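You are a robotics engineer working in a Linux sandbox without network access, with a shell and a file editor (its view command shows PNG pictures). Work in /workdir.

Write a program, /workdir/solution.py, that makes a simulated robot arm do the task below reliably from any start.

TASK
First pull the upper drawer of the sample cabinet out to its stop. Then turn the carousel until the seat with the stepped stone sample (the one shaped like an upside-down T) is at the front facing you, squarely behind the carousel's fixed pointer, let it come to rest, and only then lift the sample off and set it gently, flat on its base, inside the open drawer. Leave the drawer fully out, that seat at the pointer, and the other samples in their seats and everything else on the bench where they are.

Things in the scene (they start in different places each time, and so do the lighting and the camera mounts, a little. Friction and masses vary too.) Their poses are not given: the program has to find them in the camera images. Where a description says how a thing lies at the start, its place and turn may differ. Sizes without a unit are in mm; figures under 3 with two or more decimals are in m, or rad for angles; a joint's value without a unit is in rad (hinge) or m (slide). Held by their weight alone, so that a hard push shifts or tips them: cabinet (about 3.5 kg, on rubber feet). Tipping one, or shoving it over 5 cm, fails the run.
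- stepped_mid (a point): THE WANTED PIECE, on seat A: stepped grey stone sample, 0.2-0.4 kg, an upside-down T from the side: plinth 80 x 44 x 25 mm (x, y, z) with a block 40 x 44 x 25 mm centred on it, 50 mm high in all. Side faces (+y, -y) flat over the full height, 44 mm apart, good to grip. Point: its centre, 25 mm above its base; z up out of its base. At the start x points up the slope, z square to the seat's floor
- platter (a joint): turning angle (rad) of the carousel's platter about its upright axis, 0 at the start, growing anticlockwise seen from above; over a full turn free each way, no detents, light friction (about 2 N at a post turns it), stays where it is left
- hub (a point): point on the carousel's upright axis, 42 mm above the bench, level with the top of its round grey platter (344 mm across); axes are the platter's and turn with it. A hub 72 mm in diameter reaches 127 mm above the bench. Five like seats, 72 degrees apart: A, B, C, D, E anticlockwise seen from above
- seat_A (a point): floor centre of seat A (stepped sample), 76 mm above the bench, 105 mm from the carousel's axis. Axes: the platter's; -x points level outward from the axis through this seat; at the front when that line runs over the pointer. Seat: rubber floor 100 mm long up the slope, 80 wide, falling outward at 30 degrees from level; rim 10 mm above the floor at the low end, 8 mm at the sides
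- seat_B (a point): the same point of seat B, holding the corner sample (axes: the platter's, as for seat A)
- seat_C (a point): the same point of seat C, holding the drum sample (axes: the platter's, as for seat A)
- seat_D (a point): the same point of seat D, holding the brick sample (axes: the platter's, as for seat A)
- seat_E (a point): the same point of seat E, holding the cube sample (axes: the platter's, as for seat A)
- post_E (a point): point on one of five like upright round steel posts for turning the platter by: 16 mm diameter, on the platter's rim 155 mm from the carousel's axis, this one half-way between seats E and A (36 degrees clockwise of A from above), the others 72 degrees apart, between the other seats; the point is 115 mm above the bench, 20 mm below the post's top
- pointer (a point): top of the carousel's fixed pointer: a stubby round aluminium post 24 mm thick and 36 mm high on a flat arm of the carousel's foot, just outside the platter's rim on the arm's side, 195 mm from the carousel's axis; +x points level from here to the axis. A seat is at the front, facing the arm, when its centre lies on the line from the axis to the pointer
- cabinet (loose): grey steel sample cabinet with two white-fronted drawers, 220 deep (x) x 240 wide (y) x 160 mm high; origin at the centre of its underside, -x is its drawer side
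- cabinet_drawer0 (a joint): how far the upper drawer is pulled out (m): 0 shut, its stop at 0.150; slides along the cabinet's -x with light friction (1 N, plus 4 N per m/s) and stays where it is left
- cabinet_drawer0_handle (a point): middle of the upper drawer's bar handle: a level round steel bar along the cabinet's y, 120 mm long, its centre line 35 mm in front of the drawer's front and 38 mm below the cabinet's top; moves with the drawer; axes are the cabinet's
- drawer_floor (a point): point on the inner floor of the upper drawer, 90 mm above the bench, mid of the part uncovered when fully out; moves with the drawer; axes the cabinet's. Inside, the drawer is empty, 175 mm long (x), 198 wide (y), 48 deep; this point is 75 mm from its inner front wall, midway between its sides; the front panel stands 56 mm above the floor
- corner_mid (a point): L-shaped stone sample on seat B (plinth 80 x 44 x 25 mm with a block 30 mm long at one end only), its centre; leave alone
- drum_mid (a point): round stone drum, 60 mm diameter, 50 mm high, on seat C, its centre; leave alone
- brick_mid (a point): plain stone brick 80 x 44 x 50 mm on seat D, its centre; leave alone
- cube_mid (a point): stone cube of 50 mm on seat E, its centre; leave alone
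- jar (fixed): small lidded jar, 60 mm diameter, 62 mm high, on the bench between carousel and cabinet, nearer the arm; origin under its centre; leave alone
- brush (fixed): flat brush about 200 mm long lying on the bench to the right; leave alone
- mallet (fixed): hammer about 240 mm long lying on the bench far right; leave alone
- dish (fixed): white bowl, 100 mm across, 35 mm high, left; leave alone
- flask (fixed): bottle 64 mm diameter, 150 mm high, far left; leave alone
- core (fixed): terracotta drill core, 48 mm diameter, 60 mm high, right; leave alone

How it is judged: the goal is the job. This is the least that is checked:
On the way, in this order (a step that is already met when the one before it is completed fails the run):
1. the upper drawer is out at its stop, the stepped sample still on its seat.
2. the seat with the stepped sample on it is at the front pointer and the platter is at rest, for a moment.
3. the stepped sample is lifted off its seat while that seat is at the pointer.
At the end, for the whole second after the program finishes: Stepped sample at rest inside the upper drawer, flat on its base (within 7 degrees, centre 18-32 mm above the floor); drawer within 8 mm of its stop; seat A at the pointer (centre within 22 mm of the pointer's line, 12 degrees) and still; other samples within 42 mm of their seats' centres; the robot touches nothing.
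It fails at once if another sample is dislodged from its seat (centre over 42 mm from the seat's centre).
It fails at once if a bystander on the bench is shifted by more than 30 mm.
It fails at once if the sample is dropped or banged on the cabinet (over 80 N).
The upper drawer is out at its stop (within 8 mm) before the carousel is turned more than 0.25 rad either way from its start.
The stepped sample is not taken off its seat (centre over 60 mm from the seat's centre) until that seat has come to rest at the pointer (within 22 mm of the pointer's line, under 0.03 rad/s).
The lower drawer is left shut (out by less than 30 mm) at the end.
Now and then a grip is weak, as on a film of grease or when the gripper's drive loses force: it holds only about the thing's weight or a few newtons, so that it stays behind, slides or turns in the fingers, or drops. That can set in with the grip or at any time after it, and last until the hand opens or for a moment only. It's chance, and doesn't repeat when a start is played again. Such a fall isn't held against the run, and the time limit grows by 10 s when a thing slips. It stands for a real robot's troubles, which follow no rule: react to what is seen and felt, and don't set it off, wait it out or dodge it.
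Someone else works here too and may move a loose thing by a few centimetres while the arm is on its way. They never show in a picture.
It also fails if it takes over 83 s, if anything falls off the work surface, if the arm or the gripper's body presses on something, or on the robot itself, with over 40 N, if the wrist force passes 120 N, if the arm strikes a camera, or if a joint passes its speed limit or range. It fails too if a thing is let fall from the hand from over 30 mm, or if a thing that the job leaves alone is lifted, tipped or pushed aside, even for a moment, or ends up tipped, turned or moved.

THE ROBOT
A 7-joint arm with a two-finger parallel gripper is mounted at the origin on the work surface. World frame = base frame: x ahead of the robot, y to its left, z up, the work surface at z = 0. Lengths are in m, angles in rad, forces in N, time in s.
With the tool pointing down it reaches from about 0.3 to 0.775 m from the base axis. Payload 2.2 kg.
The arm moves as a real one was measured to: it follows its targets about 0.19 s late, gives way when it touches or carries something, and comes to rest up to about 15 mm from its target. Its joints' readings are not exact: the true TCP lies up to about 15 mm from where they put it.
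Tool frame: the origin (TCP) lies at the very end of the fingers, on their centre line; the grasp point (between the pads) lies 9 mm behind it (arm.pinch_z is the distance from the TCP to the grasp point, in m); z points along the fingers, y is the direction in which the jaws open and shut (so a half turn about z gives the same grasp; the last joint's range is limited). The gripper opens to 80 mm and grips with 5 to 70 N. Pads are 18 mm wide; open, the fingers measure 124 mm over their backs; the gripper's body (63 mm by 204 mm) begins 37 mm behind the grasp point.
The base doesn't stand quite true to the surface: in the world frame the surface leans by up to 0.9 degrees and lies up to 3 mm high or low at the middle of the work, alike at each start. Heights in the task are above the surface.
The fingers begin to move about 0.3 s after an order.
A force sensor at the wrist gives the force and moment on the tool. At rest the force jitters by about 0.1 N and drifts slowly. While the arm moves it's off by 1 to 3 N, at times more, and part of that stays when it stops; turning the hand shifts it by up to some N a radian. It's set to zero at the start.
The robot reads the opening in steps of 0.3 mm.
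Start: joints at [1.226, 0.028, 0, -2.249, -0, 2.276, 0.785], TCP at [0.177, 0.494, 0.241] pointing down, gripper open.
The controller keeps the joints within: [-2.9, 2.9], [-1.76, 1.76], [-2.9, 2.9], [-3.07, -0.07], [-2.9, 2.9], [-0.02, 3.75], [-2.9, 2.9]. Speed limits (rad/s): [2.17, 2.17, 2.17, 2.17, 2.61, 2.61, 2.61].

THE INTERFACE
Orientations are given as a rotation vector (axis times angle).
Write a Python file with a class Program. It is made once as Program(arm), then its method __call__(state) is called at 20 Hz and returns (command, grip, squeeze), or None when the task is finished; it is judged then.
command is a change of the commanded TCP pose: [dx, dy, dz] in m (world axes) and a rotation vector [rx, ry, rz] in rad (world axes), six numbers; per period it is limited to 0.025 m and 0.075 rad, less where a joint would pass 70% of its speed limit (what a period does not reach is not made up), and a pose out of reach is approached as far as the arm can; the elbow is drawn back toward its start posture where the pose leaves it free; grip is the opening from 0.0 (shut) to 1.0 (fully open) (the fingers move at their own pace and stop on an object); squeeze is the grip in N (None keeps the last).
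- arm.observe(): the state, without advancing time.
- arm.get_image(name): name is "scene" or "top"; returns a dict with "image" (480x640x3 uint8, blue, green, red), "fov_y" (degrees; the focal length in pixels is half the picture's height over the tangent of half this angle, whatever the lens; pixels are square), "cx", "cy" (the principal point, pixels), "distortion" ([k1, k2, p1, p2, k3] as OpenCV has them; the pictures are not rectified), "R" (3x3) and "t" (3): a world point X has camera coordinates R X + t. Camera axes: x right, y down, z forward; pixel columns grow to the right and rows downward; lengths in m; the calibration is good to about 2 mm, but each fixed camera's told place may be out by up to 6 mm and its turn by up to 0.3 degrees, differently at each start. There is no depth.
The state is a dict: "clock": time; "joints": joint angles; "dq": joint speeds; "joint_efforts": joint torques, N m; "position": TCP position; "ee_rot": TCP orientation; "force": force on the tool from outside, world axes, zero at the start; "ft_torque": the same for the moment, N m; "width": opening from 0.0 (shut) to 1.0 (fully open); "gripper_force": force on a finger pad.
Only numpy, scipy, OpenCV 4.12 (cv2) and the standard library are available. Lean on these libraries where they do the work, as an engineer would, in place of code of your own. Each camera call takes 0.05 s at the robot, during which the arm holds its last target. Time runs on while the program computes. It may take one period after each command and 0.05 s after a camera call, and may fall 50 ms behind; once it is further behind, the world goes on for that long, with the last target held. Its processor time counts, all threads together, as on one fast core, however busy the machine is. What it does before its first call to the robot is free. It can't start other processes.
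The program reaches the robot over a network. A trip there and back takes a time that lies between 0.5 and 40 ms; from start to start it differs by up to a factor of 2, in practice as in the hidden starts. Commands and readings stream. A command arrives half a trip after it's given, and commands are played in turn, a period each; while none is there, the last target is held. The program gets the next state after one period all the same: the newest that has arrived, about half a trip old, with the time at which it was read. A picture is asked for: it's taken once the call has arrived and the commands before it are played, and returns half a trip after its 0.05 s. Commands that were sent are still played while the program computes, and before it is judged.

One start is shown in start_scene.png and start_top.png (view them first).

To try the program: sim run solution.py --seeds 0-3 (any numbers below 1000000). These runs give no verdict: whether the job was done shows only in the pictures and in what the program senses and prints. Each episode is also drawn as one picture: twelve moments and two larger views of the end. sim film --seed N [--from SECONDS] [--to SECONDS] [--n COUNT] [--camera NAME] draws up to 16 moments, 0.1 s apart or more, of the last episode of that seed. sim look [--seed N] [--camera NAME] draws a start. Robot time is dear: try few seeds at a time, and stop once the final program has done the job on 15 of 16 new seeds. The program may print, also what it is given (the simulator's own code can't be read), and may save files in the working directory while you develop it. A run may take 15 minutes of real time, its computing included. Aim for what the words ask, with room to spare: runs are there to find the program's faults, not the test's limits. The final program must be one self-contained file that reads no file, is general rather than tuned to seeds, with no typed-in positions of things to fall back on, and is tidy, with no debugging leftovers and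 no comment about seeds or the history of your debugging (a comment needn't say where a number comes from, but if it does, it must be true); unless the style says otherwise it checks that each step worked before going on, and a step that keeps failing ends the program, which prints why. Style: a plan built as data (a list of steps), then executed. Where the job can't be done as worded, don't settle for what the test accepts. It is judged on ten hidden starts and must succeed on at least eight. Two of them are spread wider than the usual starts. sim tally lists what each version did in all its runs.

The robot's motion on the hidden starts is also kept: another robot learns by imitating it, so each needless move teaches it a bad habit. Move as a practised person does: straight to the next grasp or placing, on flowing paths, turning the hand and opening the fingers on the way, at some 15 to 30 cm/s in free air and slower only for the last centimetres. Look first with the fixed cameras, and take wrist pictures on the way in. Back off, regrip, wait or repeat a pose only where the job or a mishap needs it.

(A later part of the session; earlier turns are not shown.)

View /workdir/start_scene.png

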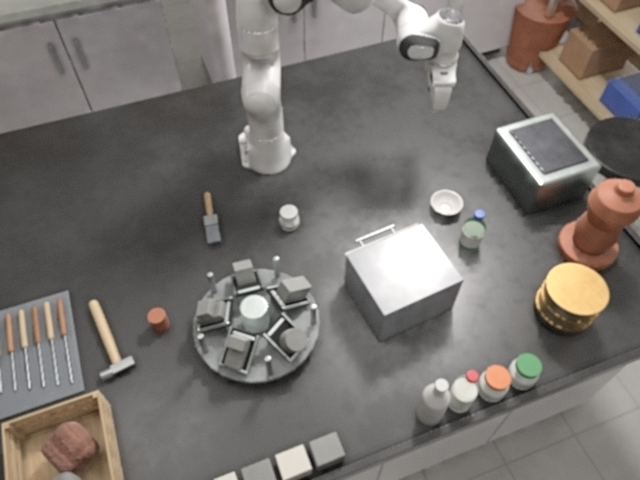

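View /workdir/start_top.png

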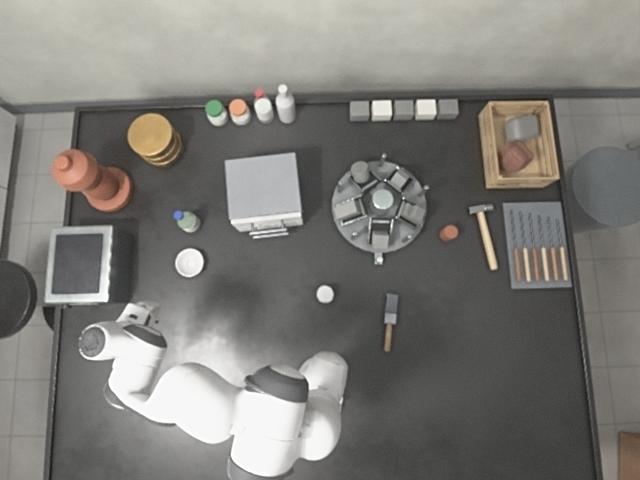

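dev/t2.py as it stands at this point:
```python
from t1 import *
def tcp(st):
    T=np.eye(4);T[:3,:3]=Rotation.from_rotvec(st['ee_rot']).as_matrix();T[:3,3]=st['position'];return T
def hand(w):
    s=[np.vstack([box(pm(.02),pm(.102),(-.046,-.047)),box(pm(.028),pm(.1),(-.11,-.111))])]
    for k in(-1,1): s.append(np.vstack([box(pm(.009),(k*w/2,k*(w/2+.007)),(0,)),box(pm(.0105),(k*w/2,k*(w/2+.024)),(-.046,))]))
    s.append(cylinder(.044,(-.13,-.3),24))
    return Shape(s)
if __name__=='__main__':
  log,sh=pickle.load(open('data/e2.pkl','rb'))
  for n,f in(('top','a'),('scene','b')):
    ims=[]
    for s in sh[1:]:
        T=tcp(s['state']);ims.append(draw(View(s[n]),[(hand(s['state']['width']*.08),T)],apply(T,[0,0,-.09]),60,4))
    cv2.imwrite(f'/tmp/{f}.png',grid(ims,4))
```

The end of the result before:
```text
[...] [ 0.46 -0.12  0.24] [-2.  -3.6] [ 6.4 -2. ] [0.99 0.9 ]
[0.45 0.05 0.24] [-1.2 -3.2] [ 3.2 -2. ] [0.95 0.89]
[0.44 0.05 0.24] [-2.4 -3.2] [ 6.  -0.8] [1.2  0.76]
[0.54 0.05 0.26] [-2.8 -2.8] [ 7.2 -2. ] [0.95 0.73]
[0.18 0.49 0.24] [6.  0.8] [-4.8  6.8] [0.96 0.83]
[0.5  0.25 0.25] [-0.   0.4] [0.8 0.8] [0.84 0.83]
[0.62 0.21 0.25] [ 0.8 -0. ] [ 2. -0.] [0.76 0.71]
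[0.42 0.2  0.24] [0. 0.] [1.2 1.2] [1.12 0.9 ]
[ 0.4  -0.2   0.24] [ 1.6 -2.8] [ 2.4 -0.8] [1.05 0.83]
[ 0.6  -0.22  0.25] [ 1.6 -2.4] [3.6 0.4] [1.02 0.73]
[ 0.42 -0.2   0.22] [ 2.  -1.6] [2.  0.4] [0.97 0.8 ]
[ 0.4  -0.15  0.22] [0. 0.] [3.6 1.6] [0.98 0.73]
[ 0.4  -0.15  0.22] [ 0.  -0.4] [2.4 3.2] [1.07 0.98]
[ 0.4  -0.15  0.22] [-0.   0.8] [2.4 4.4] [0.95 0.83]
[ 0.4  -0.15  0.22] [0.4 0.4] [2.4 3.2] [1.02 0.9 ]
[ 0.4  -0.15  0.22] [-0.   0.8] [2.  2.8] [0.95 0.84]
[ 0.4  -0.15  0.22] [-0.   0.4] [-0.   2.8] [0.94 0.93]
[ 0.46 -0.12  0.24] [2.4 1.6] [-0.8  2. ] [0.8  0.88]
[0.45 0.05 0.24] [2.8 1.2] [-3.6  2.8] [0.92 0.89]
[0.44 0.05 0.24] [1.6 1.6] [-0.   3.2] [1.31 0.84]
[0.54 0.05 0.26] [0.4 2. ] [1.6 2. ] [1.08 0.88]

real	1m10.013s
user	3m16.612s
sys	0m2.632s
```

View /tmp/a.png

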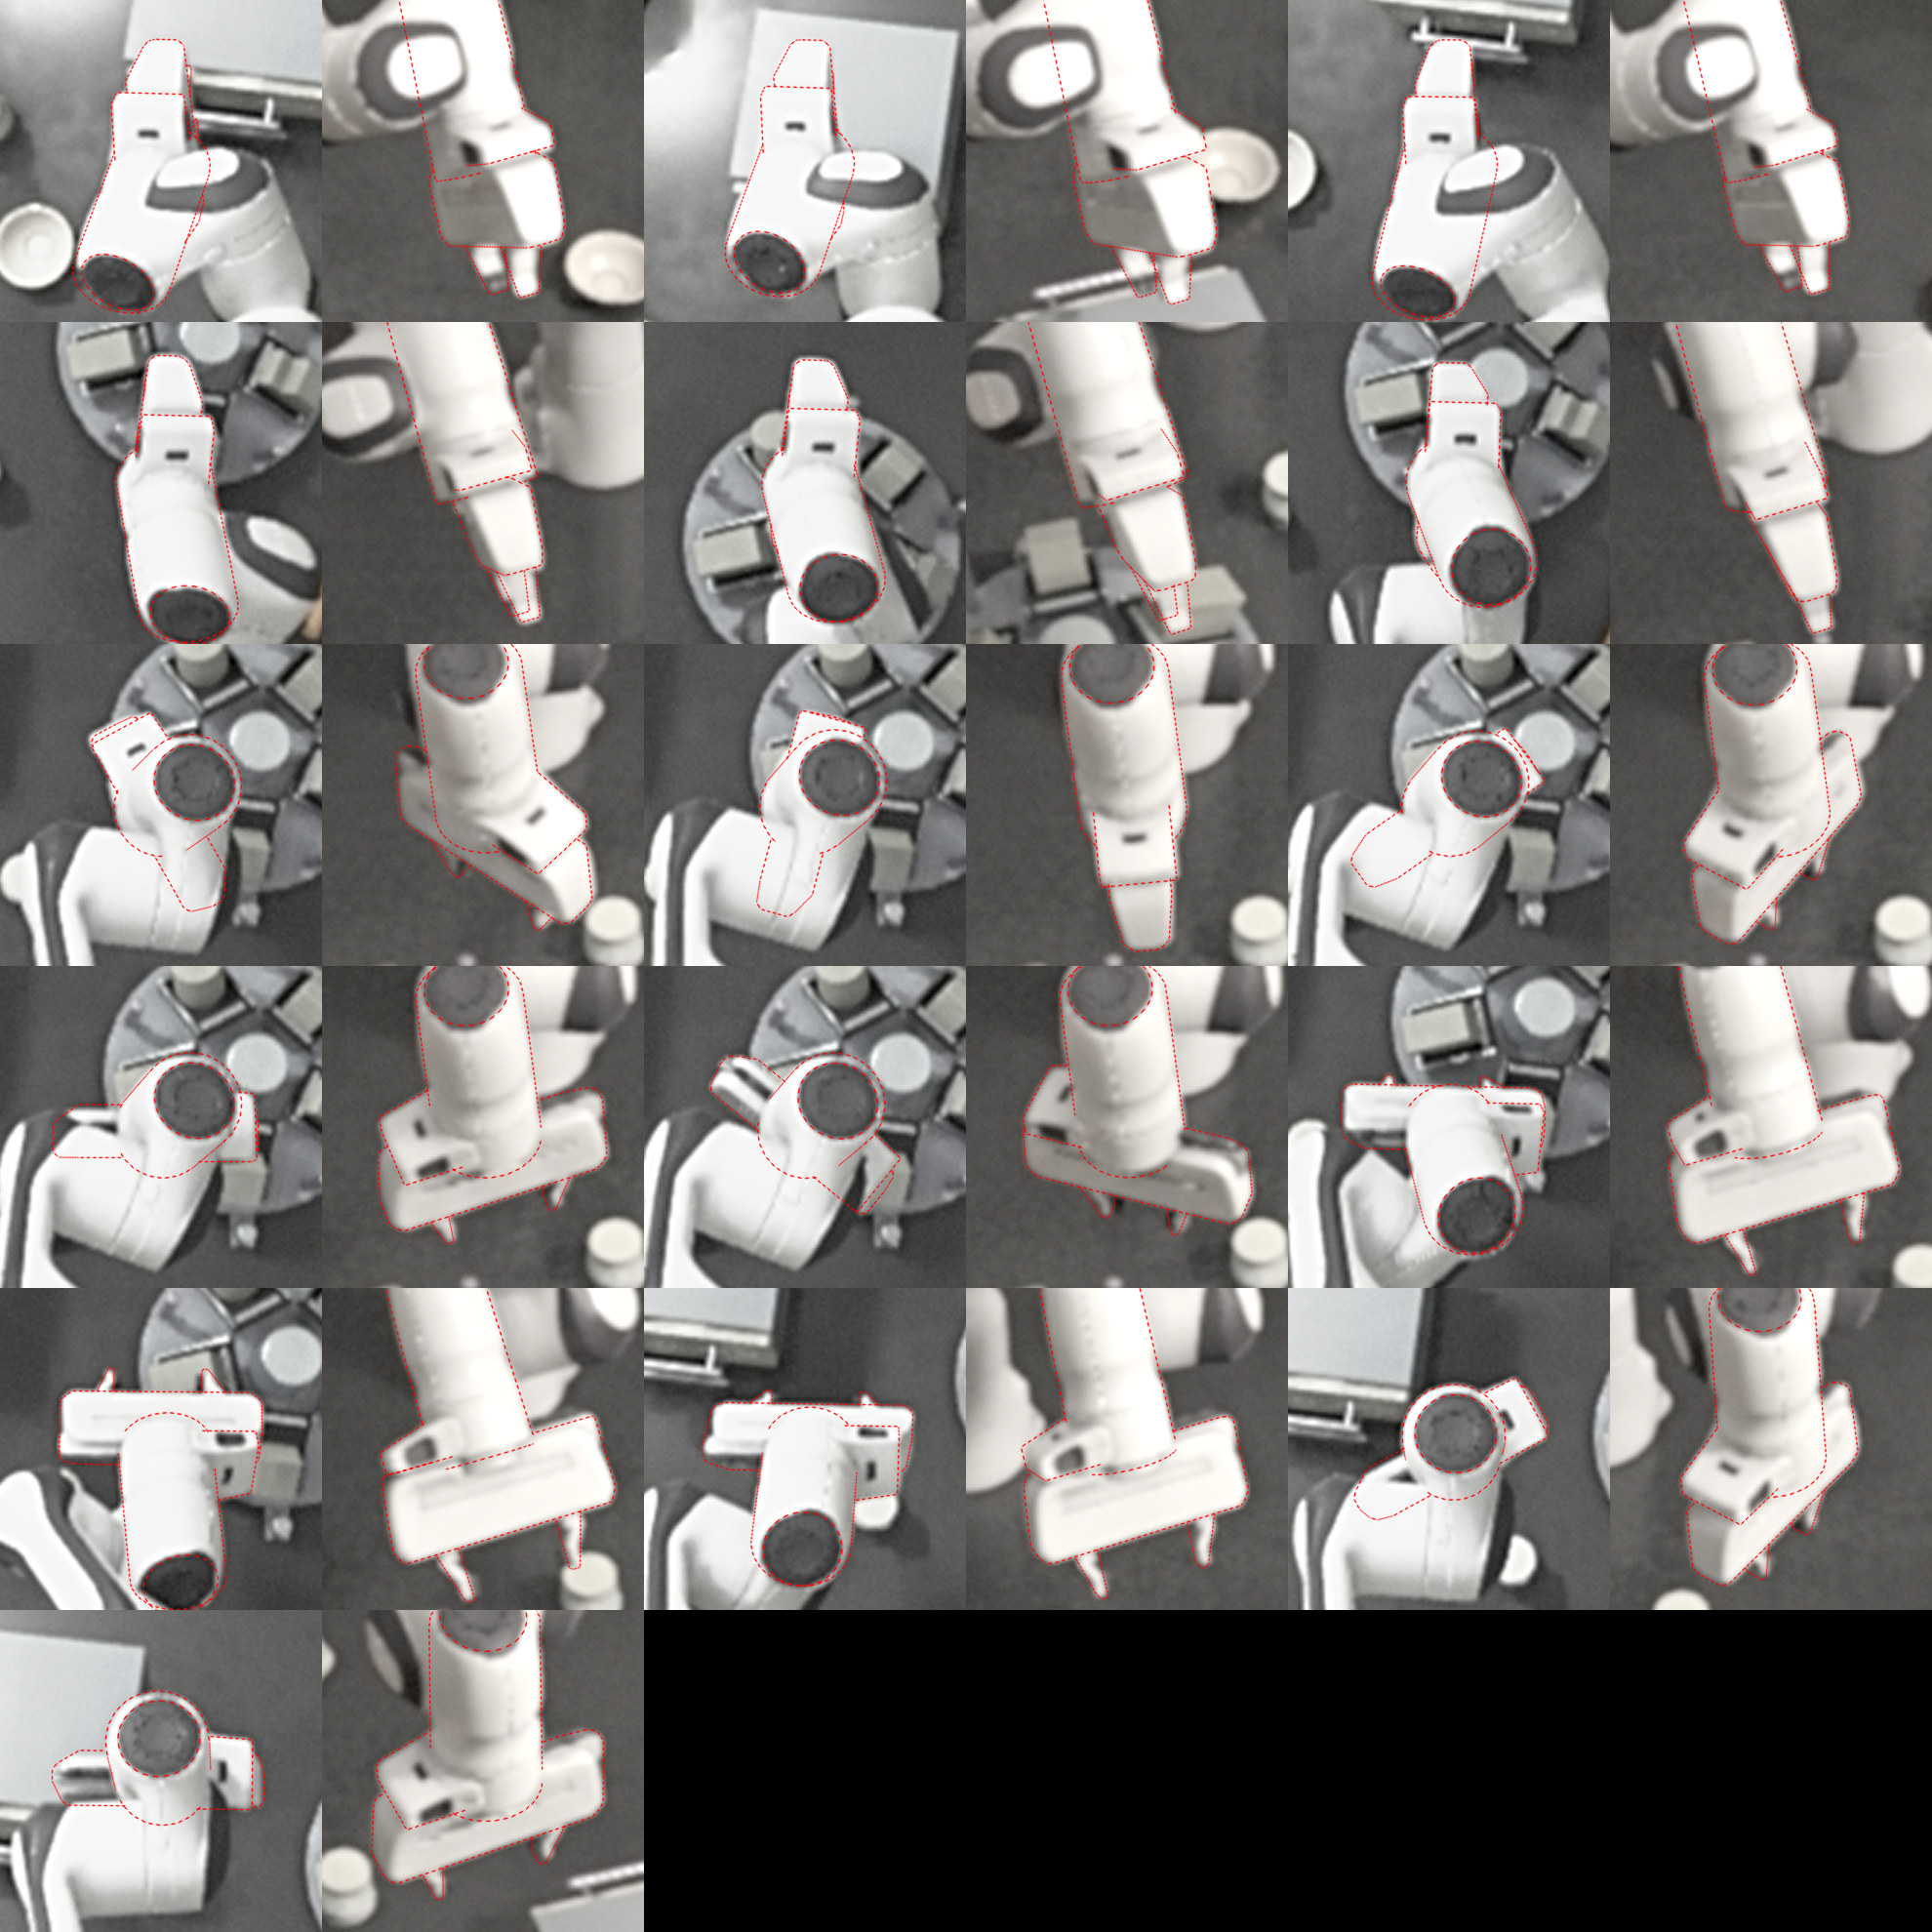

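```bash
cd /workdir; export OMP_NUM_THREADS=1 OPENBLAS_NUM_THREADS=1; cat > dev/t4.py <<'E'
from t2 import *
from multiprocessing import Pool
cv2.setNumThreads(0)
F=pickle.load(open('data/fit.pkl','rb'))
def cab(P):
    p={k:v/1e3 for k,v in P.items()}
    s=[box((p['xf'],.11),pm(.12),(p['z0'],.16)),box((p['xp'],p['xf']),pm(p['yp']),(p['zl'],p['zp']))]
    for z in(.122,p['zh']):
        s.append(apply(frame(p['xh'],0,z,roll=np.pi/2),cylinder(p['rh'],pm(.06),8)))
        for y in pm(p['ys']): s.append(apply(frame(p['xh'],y,z,pitch=np.pi/2),cylinder(.004,(0,.035),8)))
    return Shape(s)
def plat(P):
    p={k:v/1e3 for k,v in P.items()}
    s=[cylinder(.172,(p['pz'],.042),48),cylinder(.036,(.042,.127),24)]
    for i in range(5):
        s.append(apply(frame(yaw=(i+.5)*2*np.pi/5)@frame(-.155),cylinder(.008,(.042,.135),8)))
        for b in (box((p['xl'],p['xu']),(p['yi'],p['yo']),(p['zb'],.008)),box((p['xl'],p['xu']),(-p['yo'],-p['yi']),(p['zb'],.008)),box((p['xl'],p['xli']),pm(p['yi']),(p['zb'],.01)),box((p['ua'],p['ub']),pm(p['uy']),(0,p['uz']))):
            s.append(apply(seat(i),b))
    S=[(STEPPED,p['a']),([PLINTH,box((.01,.04),pm(.022),(.025,.05))],p['b']),([cylinder(.03,(0,.05),20)],p['c']),([box(pm(.04),pm(.022),(0,.05))],p['d']),([box(pm(.025),pm(.025),(0,.05))],p['e'])]
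    return Shape(s+[apply(seat(i)@frame(x),v) for i,(ss,x) in enumerate(S) for v in ss])
for key,mk,P,fn in (('cab',cab,dict(xf=-96,z0=4,xp=-110,yp=116,zl=8,zp=150,zh=48,xh=-145,rh=5,ys=48),'a'),('pl',plat,dict(pz=30,xl=-55,xu=52,yi=37,yo=44,zb=-5,xli=-48,ua=38,ub=46,uy=31,uz=4,a=-10,b=-10,c=-20,d=-10,e=-25),'b')):
    I=[[View(load(i)[n][0]),F[i][key][j]] for i in range(12) for j,n in enumerate(('top','scene'))]
    def total(P):
        try:S=mk(P)
        except Exception: return -1e9
        t=0
        for v,x in I:
            s,l=v.match(S.outline(pl(x),v.eye),pl(x)[None]);t+=s[0]-.25*l[0]
        return t
    for it in range(4):
        S=mk(P);ss=[]
        for e in I: e[1],s=refine([e[0]],S,pl,e[1],[.002,.002,.01]);ss.append(s)
        print(np.mean(ss),P)
        if it==3:break
        with Pool(4) as pool:
            for k in P:
                c=[P[k]+d for d in (0,-4,-2,-1,-.5,.5,1,2,4)];P[k]=c[int(np.argmax(pool.map(total,[{**P,k:x} for x in c])))]
    print(np.array([(I[2*i][1]-I[2*i+1][1])*1e3 for i in range(12)]).round(1).T)
    cv2.imwrite(f'/tmp/{fn}.png',grid([draw(v,[(S,pl(x))],[*x[:2],.09],70,5) for v,x in I[4:10]],3))
E
python3 dev/t4.py
cat > dev/ik.py <<'E'
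from t2 import *
Q0=np.array([1.226,0.028,0,-2.249,0,2.276,0.785]);VM=np.array([2.17]*4+[2.61]*3)
LO=np.array([-2.9,-1.76,-2.9,-3.07,-2.9,-.02,-2.9]);HI=np.array([2.9,1.76,2.9,-.07,2.9,3.75,2.9])
def step(q,p,R,k=.1,lam=1e-2,n=3):
    for i in range(n):
        L=links(q);T=L[6]@TOOL
        J=np.array([np.r_[np.cross(l[:3,2],T[:3,3]-l[:3,3]),l[:3,2]] for l in L]).T
        e=np.r_[p-T[:3,3],Rotation.from_matrix(R@T[:3,:3].T).as_rotvec()]
        q=q+J.T@np.linalg.solve(J@J.T+lam**2*np.eye(6),e)+(i==0)*k*(np.eye(7)-np.linalg.pinv(J)@J)@(Q0-q)
    return q
if __name__=='__main__':
    log,_=pickle.load(open('data/e2.pkl','rb'))
    for k in(.01,.02,.05,.1,.2,.4):
        q=Q0;E=[]
        for i in range(440):
            q=step(q,log[i][1],Rotation.from_rotvec(log[i][2]).as_matrix(),k);E.append(q-log[i+4][0]['joints'])
        print(k,np.std(E,0).round(3))
    np.set_printoptions(suppress=True,linewidth=150)
    for i in range(4,130,2): s=log[i][0];print(round(s['clock'],3),((log[i][1]-log[i-1][1])*20).round(2),*[((log[i-k][1]-s['position'])*1e3).round(1) for k in(3,4)],s['force'].round(1))
E
python3 dev/ik.py
```

View /tmp/a.png

```text
0.9904494383123978 {'xf': -96, 'z0': 4, 'xp': -110, 'yp': 116, 'zl': 8, 'zp': 150, 'zh': 48, 'xh': -145, 'rh': 5, 'ys': 48}
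1.0310508928194748 {'xf': -100, 'z0': 8, 'xp': -110.5, 'yp': 120, 'zl': 12, 'zp': 150, 'zh': 52, 'xh': -145, 'rh': 5, 'ys': 50}
1.0460620531424565 {'xf': -101, 'z0': 6, 'xp': -110.0, 'yp': 120, 'zl': 8, 'zp': 149.5, 'zh': 50, 'xh': -145.5, 'rh': 5, 'ys': 51}
1.0513851993216736 {'xf': -101, 'z0': 5.5, 'xp': -110.5, 'yp': 120, 'zl': 8.5, 'zp': 148.5, 'zh': 49, 'xh': -146.0, 'rh': 5, 'ys': 51}
[[12.8 -8.1  7.8 -1.7  0.9  1.2 -3.6  1.1 -9.1  9.5 -5.7 -1.1]
 [-1.9 10.1 -5.2 -0.2 -1.7  3.  -1.2 -3.1  0.9 -2.8 -5.7  4.9]
 [ 4.4  1.3 -1.6 -3.7 -8.7 -3.5  6.2  5.5  1.6 -1.7  2.3 -5.1]]
0.6330952638527532 {'pz': 30, 'xl': -55, 'xu': 52, 'yi': 37, 'yo': 44, 'zb': -5, 'xli': -48, 'ua': 38, 'ub': 46, 'uy': 31, 'uz': 4, 'a': -10, 'b': -10, 'c': -20, 'd': -10, 'e': -25}
0.7531410853479135 {'pz': 34, 'xl': -51, 'xu': 52.5, 'yi': 35, 'yo': 42, 'zb': -1, 'xli': -52, 'ua': 34, 'ub': 45, 'uy': 33, 'uz': 2, 'a': -6, 'b': -6, 'c': -16, 'd': -6, 'e': -21}
0.7965678088629411 {'pz': 36, 'xl': -51, 'xu': 52.5, 'yi': 34, 'yo': 42, 'zb': 3, 'xli': -51.5, 'ua': 34, 'ub': 45, 'uy': 33, 'uz': 1, 'a': -4, 'b': -2, 'c': -14, 'd': -6.5, 'e': -19}
0.8101183647264705 {'pz': 36.5, 'xl': -51, 'xu': 52.0, 'yi': 34, 'yo': 42, 'zb': 7, 'xli': -51.5, 'ua': 32, 'ub': 44.5, 'uy': 33.5, 'uz': 0.5, 'a': -3.5, 'b': -2.5, 'c': -13.5, 'd': -5.5, 'e': -19}
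[[ 11.9 -11.4   4.9  -3.9  -0.1  -3.5  -7.9   1.5 -13.8   5.5  -8.2  -4.7]
 [ -4.1   9.7  -4.3  -2.3  -3.1   5.3  -0.5  -3.5   4.4  -2.9  -6.1   5.7]
 [ -2.8  -0.7   0.5   0.1 -10.7 -10.5  -1.1  11.4  -3.9  -3.6  -7.5  -4.8]]
0.01 [1.028 0.174 0.983 0.282 1.506 0.773 1.515]
0.02 [1.002 0.175 0.947 0.287 1.542 0.777 1.554]
0.05 [0.271 0.06  0.272 0.038 0.199 0.054 0.201]
0.1 [0.272 0.062 0.272 0.045 0.223 0.057 0.235]
0.2 [0.274 0.072 0.275 0.048 0.232 0.065 0.248]
0.4 [0.278 0.08  0.28  0.049 0.239 0.073 0.253]
0.317 [ 0.08 -0.06  0.  ] [ 0.3 -0.3  0. ] [-0.3  0.1  0. ] [-0.2  0.  -0.1]
0.417 [ 0.11 -0.09  0.  ] [ 2.4 -2.9  0.1] [-0.4 -0.8  0.1] [-0.5  0.2 -0.5]
0.517 [ 0.15 -0.11  0.  ] [ 4.  -6.4  0.7] [-0.8 -2.7  0.6] [-0.7 -0.  -0.3]
0.617 [ 0.17 -0.13  0.  ] [ 4.6 -8.9  1.9] [-1.9 -4.   1.7] [-0.6  0.8 -0.3]
0.717 [ 0.2  -0.15  0.  ] [  4.3 -10.9   2.7] [-3.8 -4.8  2.5] [-0.   0.5  0.4]
0.817 [ 0.22 -0.16  0.01] [  3.5 -12.3   3.1] [-5.8 -5.2  2.9] [0.  0.4 1.1]
0.917 [ 0.23 -0.17  0.01] [  2.8 -13.    3.1] [-7.6 -5.2  2.9] [-0.1 -0.6  0.1]
1.017 [ 0.24 -0.18  0.01] [  2.2 -13.3   2.9] [-8.9 -4.8  2.6] [0.2 0.1 0.7]
1.117 [ 0.24 -0.18  0.01] [  1.7 -13.1   2.6] [-10.   -4.2   2.3] [0.3 0.  0.6]
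1.217 [ 0.24 -0.18  0.01] [  1.4 -12.6   2.3] [-10.6  -3.5   2. ] [-0.7 -0.6  0.3]
1.317 [ 0.23 -0.18  0.01] [  1.1 -11.7   2. ] [-11.   -2.6   1.7] [-0.6 -1.1 -0.2]
1.417 [ 0.22 -0.17  0.01] [  0.7 -10.5   1.6] [-11.2  -1.5   1.3] [ 0.7 -0.8 -1.7]
1.517 [ 0.21 -0.16  0.01] [ 0.3 -8.9  1. ] [-11.2  -0.2   0.8] [ 1.2  0.5 -0.7]
1.617 [ 0.19 -0.14  0.  ] [ 0.6 -6.7 -0.3] [-10.2   1.5  -0.6] [ 0.8  0.  -0.7]
1.717 [ 0.16 -0.12  0.  ] [ 1.8 -4.4 -2.7] [-8.1  3.1 -2.9] [ 0.3 -0.6 -0.6]
1.817 [ 0.13 -0.1   0.  ] [ 4.2 -1.8 -3.8] [-4.6  4.9 -4. ] [ 0.7  0.3 -0.3]
1.917 [ 0.1  -0.07  0.  ] [ 7.   1.  -3.4] [-0.4  6.6 -3.6] [-0.6 -0.7  0.9]
2.017 [ 0.06 -0.04  0.  ] [ 8.2  2.9 -3.1] [ 2.4  7.3 -3.2] [-0.6 -0.1  0.1]
2.117 [ 0.01 -0.01  0.  ] [ 7.7  4.  -2.9] [ 3.8  7.  -3. ] [ 0.1 -0.2 -0.2]
2.217 [0. 0. 0.] [ 5.9  4.9 -2.4] [ 4.1  6.2 -2.5] [ 0.1 -0.1  0. ]
2.317 [0. 0. 0.] [ 3.2  6.  -1.8] [ 3.2  6.  -1.8] [-0.1 -0.3  0.3]
2.417 [0. 0. 0.] [ 2.1  5.7 -1.4] [ 2.1  5.7 -1.4] [-0.3  0.   0.2]
2.517 [0. 0. 0.] [ 2.2  4.6 -1.3] [ 2.2  4.6 -1.3] [-0.3 -0.  -0.1]
2.617 [0. 0. 0.] [ 2.4  3.9 -1.4] [ 2.4  3.9 -1.4] [-0.2  0.1  0.1]
2.717 [0. 0. 0.] [ 2.4  3.7 -1.5] [ 2.4  3.7 -1.5] [-0.2 -0.1  0. ]
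2.817 [0. 0. 0.] [ 2.4  3.8 -1.5] [ 2.4  3.8 -1.5] [-0.1 -0.2  0.1]
2.917 [0. 0. 0.] [ 2.3  3.9 -1.5] [ 2.3  3.9 -1.5] [ 0.1 -0.   0.1]
3.142 [ 0.13 -0.03  0.  ] [ 2.2  4.1 -1.6] [ 2.2  4.1 -1.6] [-0.3 -0.2  0.1]
3.242 [ 0.25 -0.06  0.  ] [ 3.1  4.  -2. ] [ 0.8  4.6 -2. ] [-1.  -0.1 -0.1]
3.342 [ 0.3  -0.07  0.  ] [11.7  2.  -4. ] [ 1.8  4.5 -4. ] [-0.9  0.1  0.6]
3.442 [ 0.28 -0.07  0.  ] [20.6  0.3 -7.3] [ 6.6  3.8 -7.3] [-1.7  0.8  0.8]
3.542 [ 0.2  -0.05  0.  ] [ 24.9   1.2 -10.2] [ 10.1   4.9 -10.2] [0.5 0.6 0.7]
3.642 [ 0.05 -0.01  0.  ] [ 23.8   3.9 -11. ] [ 11.4   7.  -11. ] [ 0.3 -1.1  1.3]
3.742 [0. 0. 0.] [17.6  6.5 -8.9] [11.1  8.1 -8.9] [ 1.5 -1.2  0.6]
3.842 [0. 0. 0.] [ 7.5  8.1 -4.4] [ 7.5  8.1 -4.4] [ 0.8 -0.3  0.6]
3.942 [0. 0. 0.] [ 3.2  6.8 -0.6] [ 3.2  6.8 -0.6] [0.8 0.5 0.1]
4.042 [0. 0. 0.] [2.2 5.7 0.7] [2.2 5.7 0.7] [ 0.2 -0.1 -0.1]
4.142 [0. 0. 0.] [2.  5.3 0.4] [2.  5.3 0.4] [-0.2 -0.2  0.4]
4.242 [0. 0. 0.] [1.8 5.2 0.1] [1.8 5.2 0.1] [-0.1 -0.2  0.3]
4.342 [0. 0. 0.] [ 1.7  5.1 -0. ] [ 1.7  5.1 -0. ] [ 0.1 -0.1  0.4]
4.442 [0. 0. 0.] [ 1.7  5.1 -0. ] [ 1.7  5.1 -0. ] [ 0.  -0.1  0.2]
4.667 [-0.08 -0.01 -0.  ] [ 1.7  5.1 -0. ] [ 1.7  5.1 -0. ] [ 0.1 -0.1  0.4]
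4.767 [-0.17 -0.02 -0.01] [ 0.3  4.8 -0.1] [ 1.8  4.9 -0. ] [0.1 0.  0.4]
4.867 [-0.24 -0.02 -0.01] [-8.5  2.9  0.7] [-1.9  3.6  1. ] [ 1.3 -0.1  0.7]
4.967 [-0.28 -0.03 -0.01] [-18.2   0.    3.8] [-7.7  1.1  4.3] [ 0.8 -0.2  0.2]
5.067 [-0.3  -0.03 -0.01] [-25.1  -3.4   7.2] [-12.   -2.1   7.9] [ 0.7 -0.  -0.6]
5.167 [-0.29 -0.03 -0.01] [-28.9  -6.8   9.2] [-14.2  -5.4  10. ] [ 0.  -0.2 -0.6]
5.267 [-0.26 -0.03 -0.01] [-30.4  -8.6   9.6] [-15.5  -7.1  10.4] [0.5 0.1 0.2]
5.367 [-0.21 -0.02 -0.01] [-29.7  -9.6   9. ] [-15.7  -8.2   9.7] [-0.5  0.7 -0.6]
5.467 [-0.13 -0.01 -0.01] [-26.7  -9.9   7.9] [-14.8  -8.7   8.5] [-0.8 -0.2  0.1]
5.567 [-0.03 -0.   -0.  ] [-21.7  -9.2   6.9] [-13.1  -8.3   7.3] [-1.5  0.6  0.2]
5.667 [0. 0. 0.] [-15.1  -7.2   5.7] [-10.9  -6.7   5.9] [-1.1 -0.3 -0.5]
5.767 [0. 0. 0.] [-7.4 -4.4  4.2] [-7.4 -4.4  4.2] [-0.9 -0.7  0.7]
5.867 [0. 0. 0.] [-4.1 -2.7  2.8] [-4.1 -2.7  2.8] [-0.6 -0.7  0.4]
5.967 [0. 0. 0.] [-3.5 -2.3  2.2] [-3.5 -2.3  2.2] [-0.4 -0.1  0.4]
6.067 [0. 0. 0.] [-3.5 -2.3  2.2] [-3.5 -2.3  2.2] [-0.2  0.1  0.3]
6.167 [0. 0. 0.] [-3.5 -2.4  2.2] [-3.5 -2.4  2.2] [-0.1  0.1  0.3]
6.267 [0. 0. 0.] [-3.4 -2.7  2.2] [-3.4 -2.7  2.2] [ 0.1 -0.1  0.3]
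6.367 [0. 0. 0.] [-3.2 -3.   2.2] [-3.2 -3.   2.2] [0.  0.1 0.3]
6.592 [-0.   -0.04  0.  ] [-3.1 -3.3  2.2] [-3.1 -3.3  2.2] [-0.2  0.1  0.3]
6.692 [-0.  -0.1  0. ] [-3.3 -3.5  2.3] [-3.3 -2.7  2.3] [-0.2  0.2  0.1]
6.792 [-0.01 -0.14  0.  ] [-4.3 -6.1  2.8] [-4.1 -2.6  2.8] [0.3 0.9 0.1]
6.892 [-0.01 -0.18  0.  ] [-5.8 -9.1  3.7] [-5.5 -3.1  3.7] [0.2 0.9 0.9]
```

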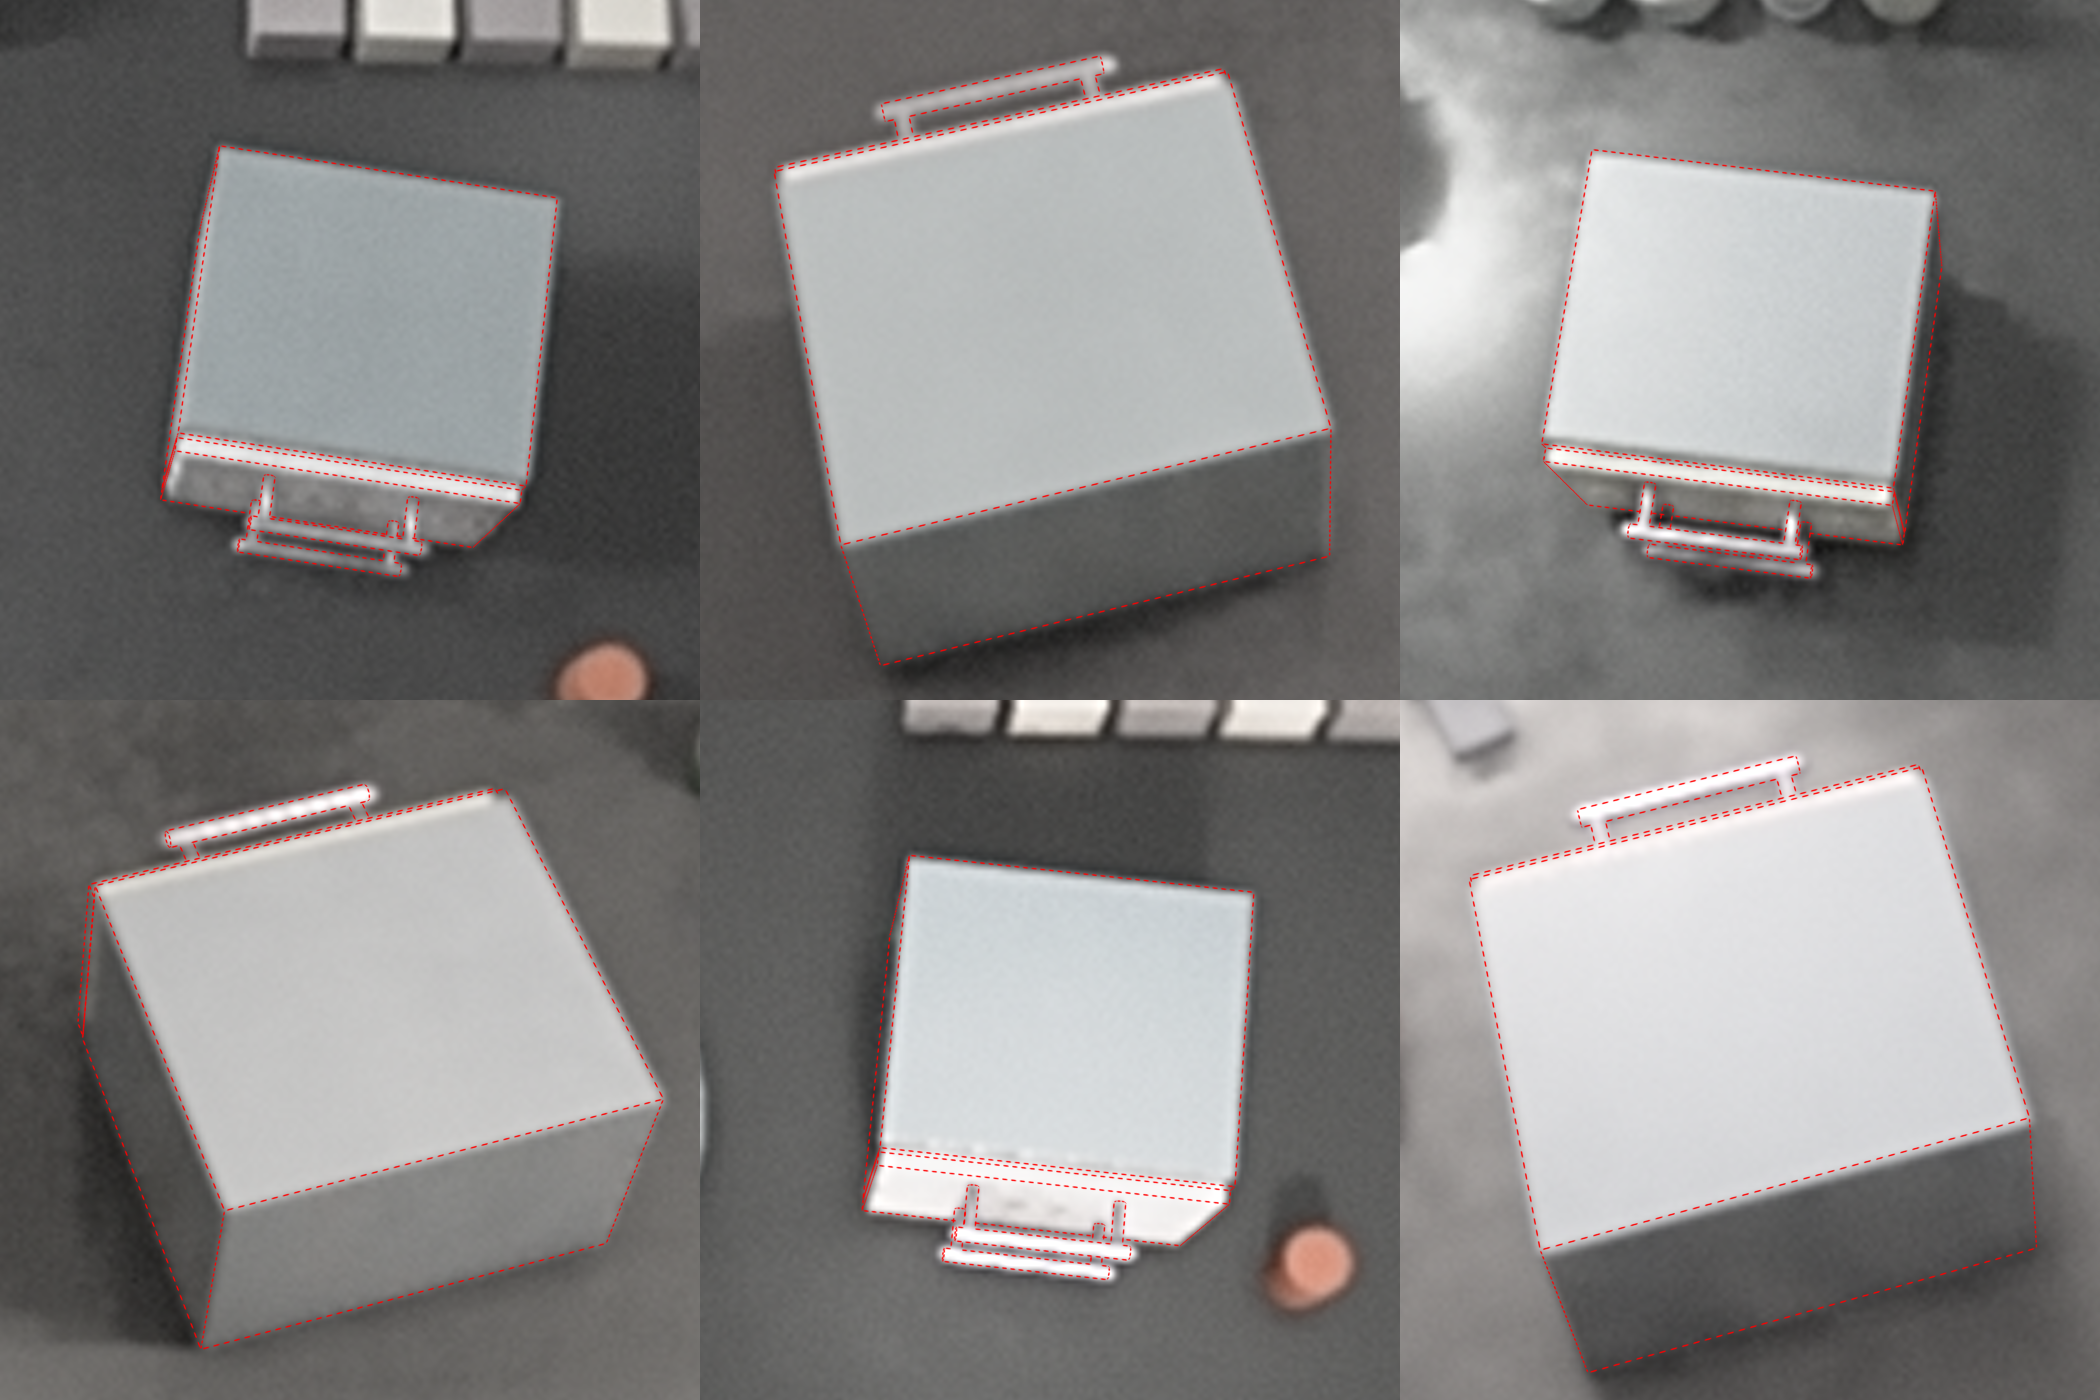

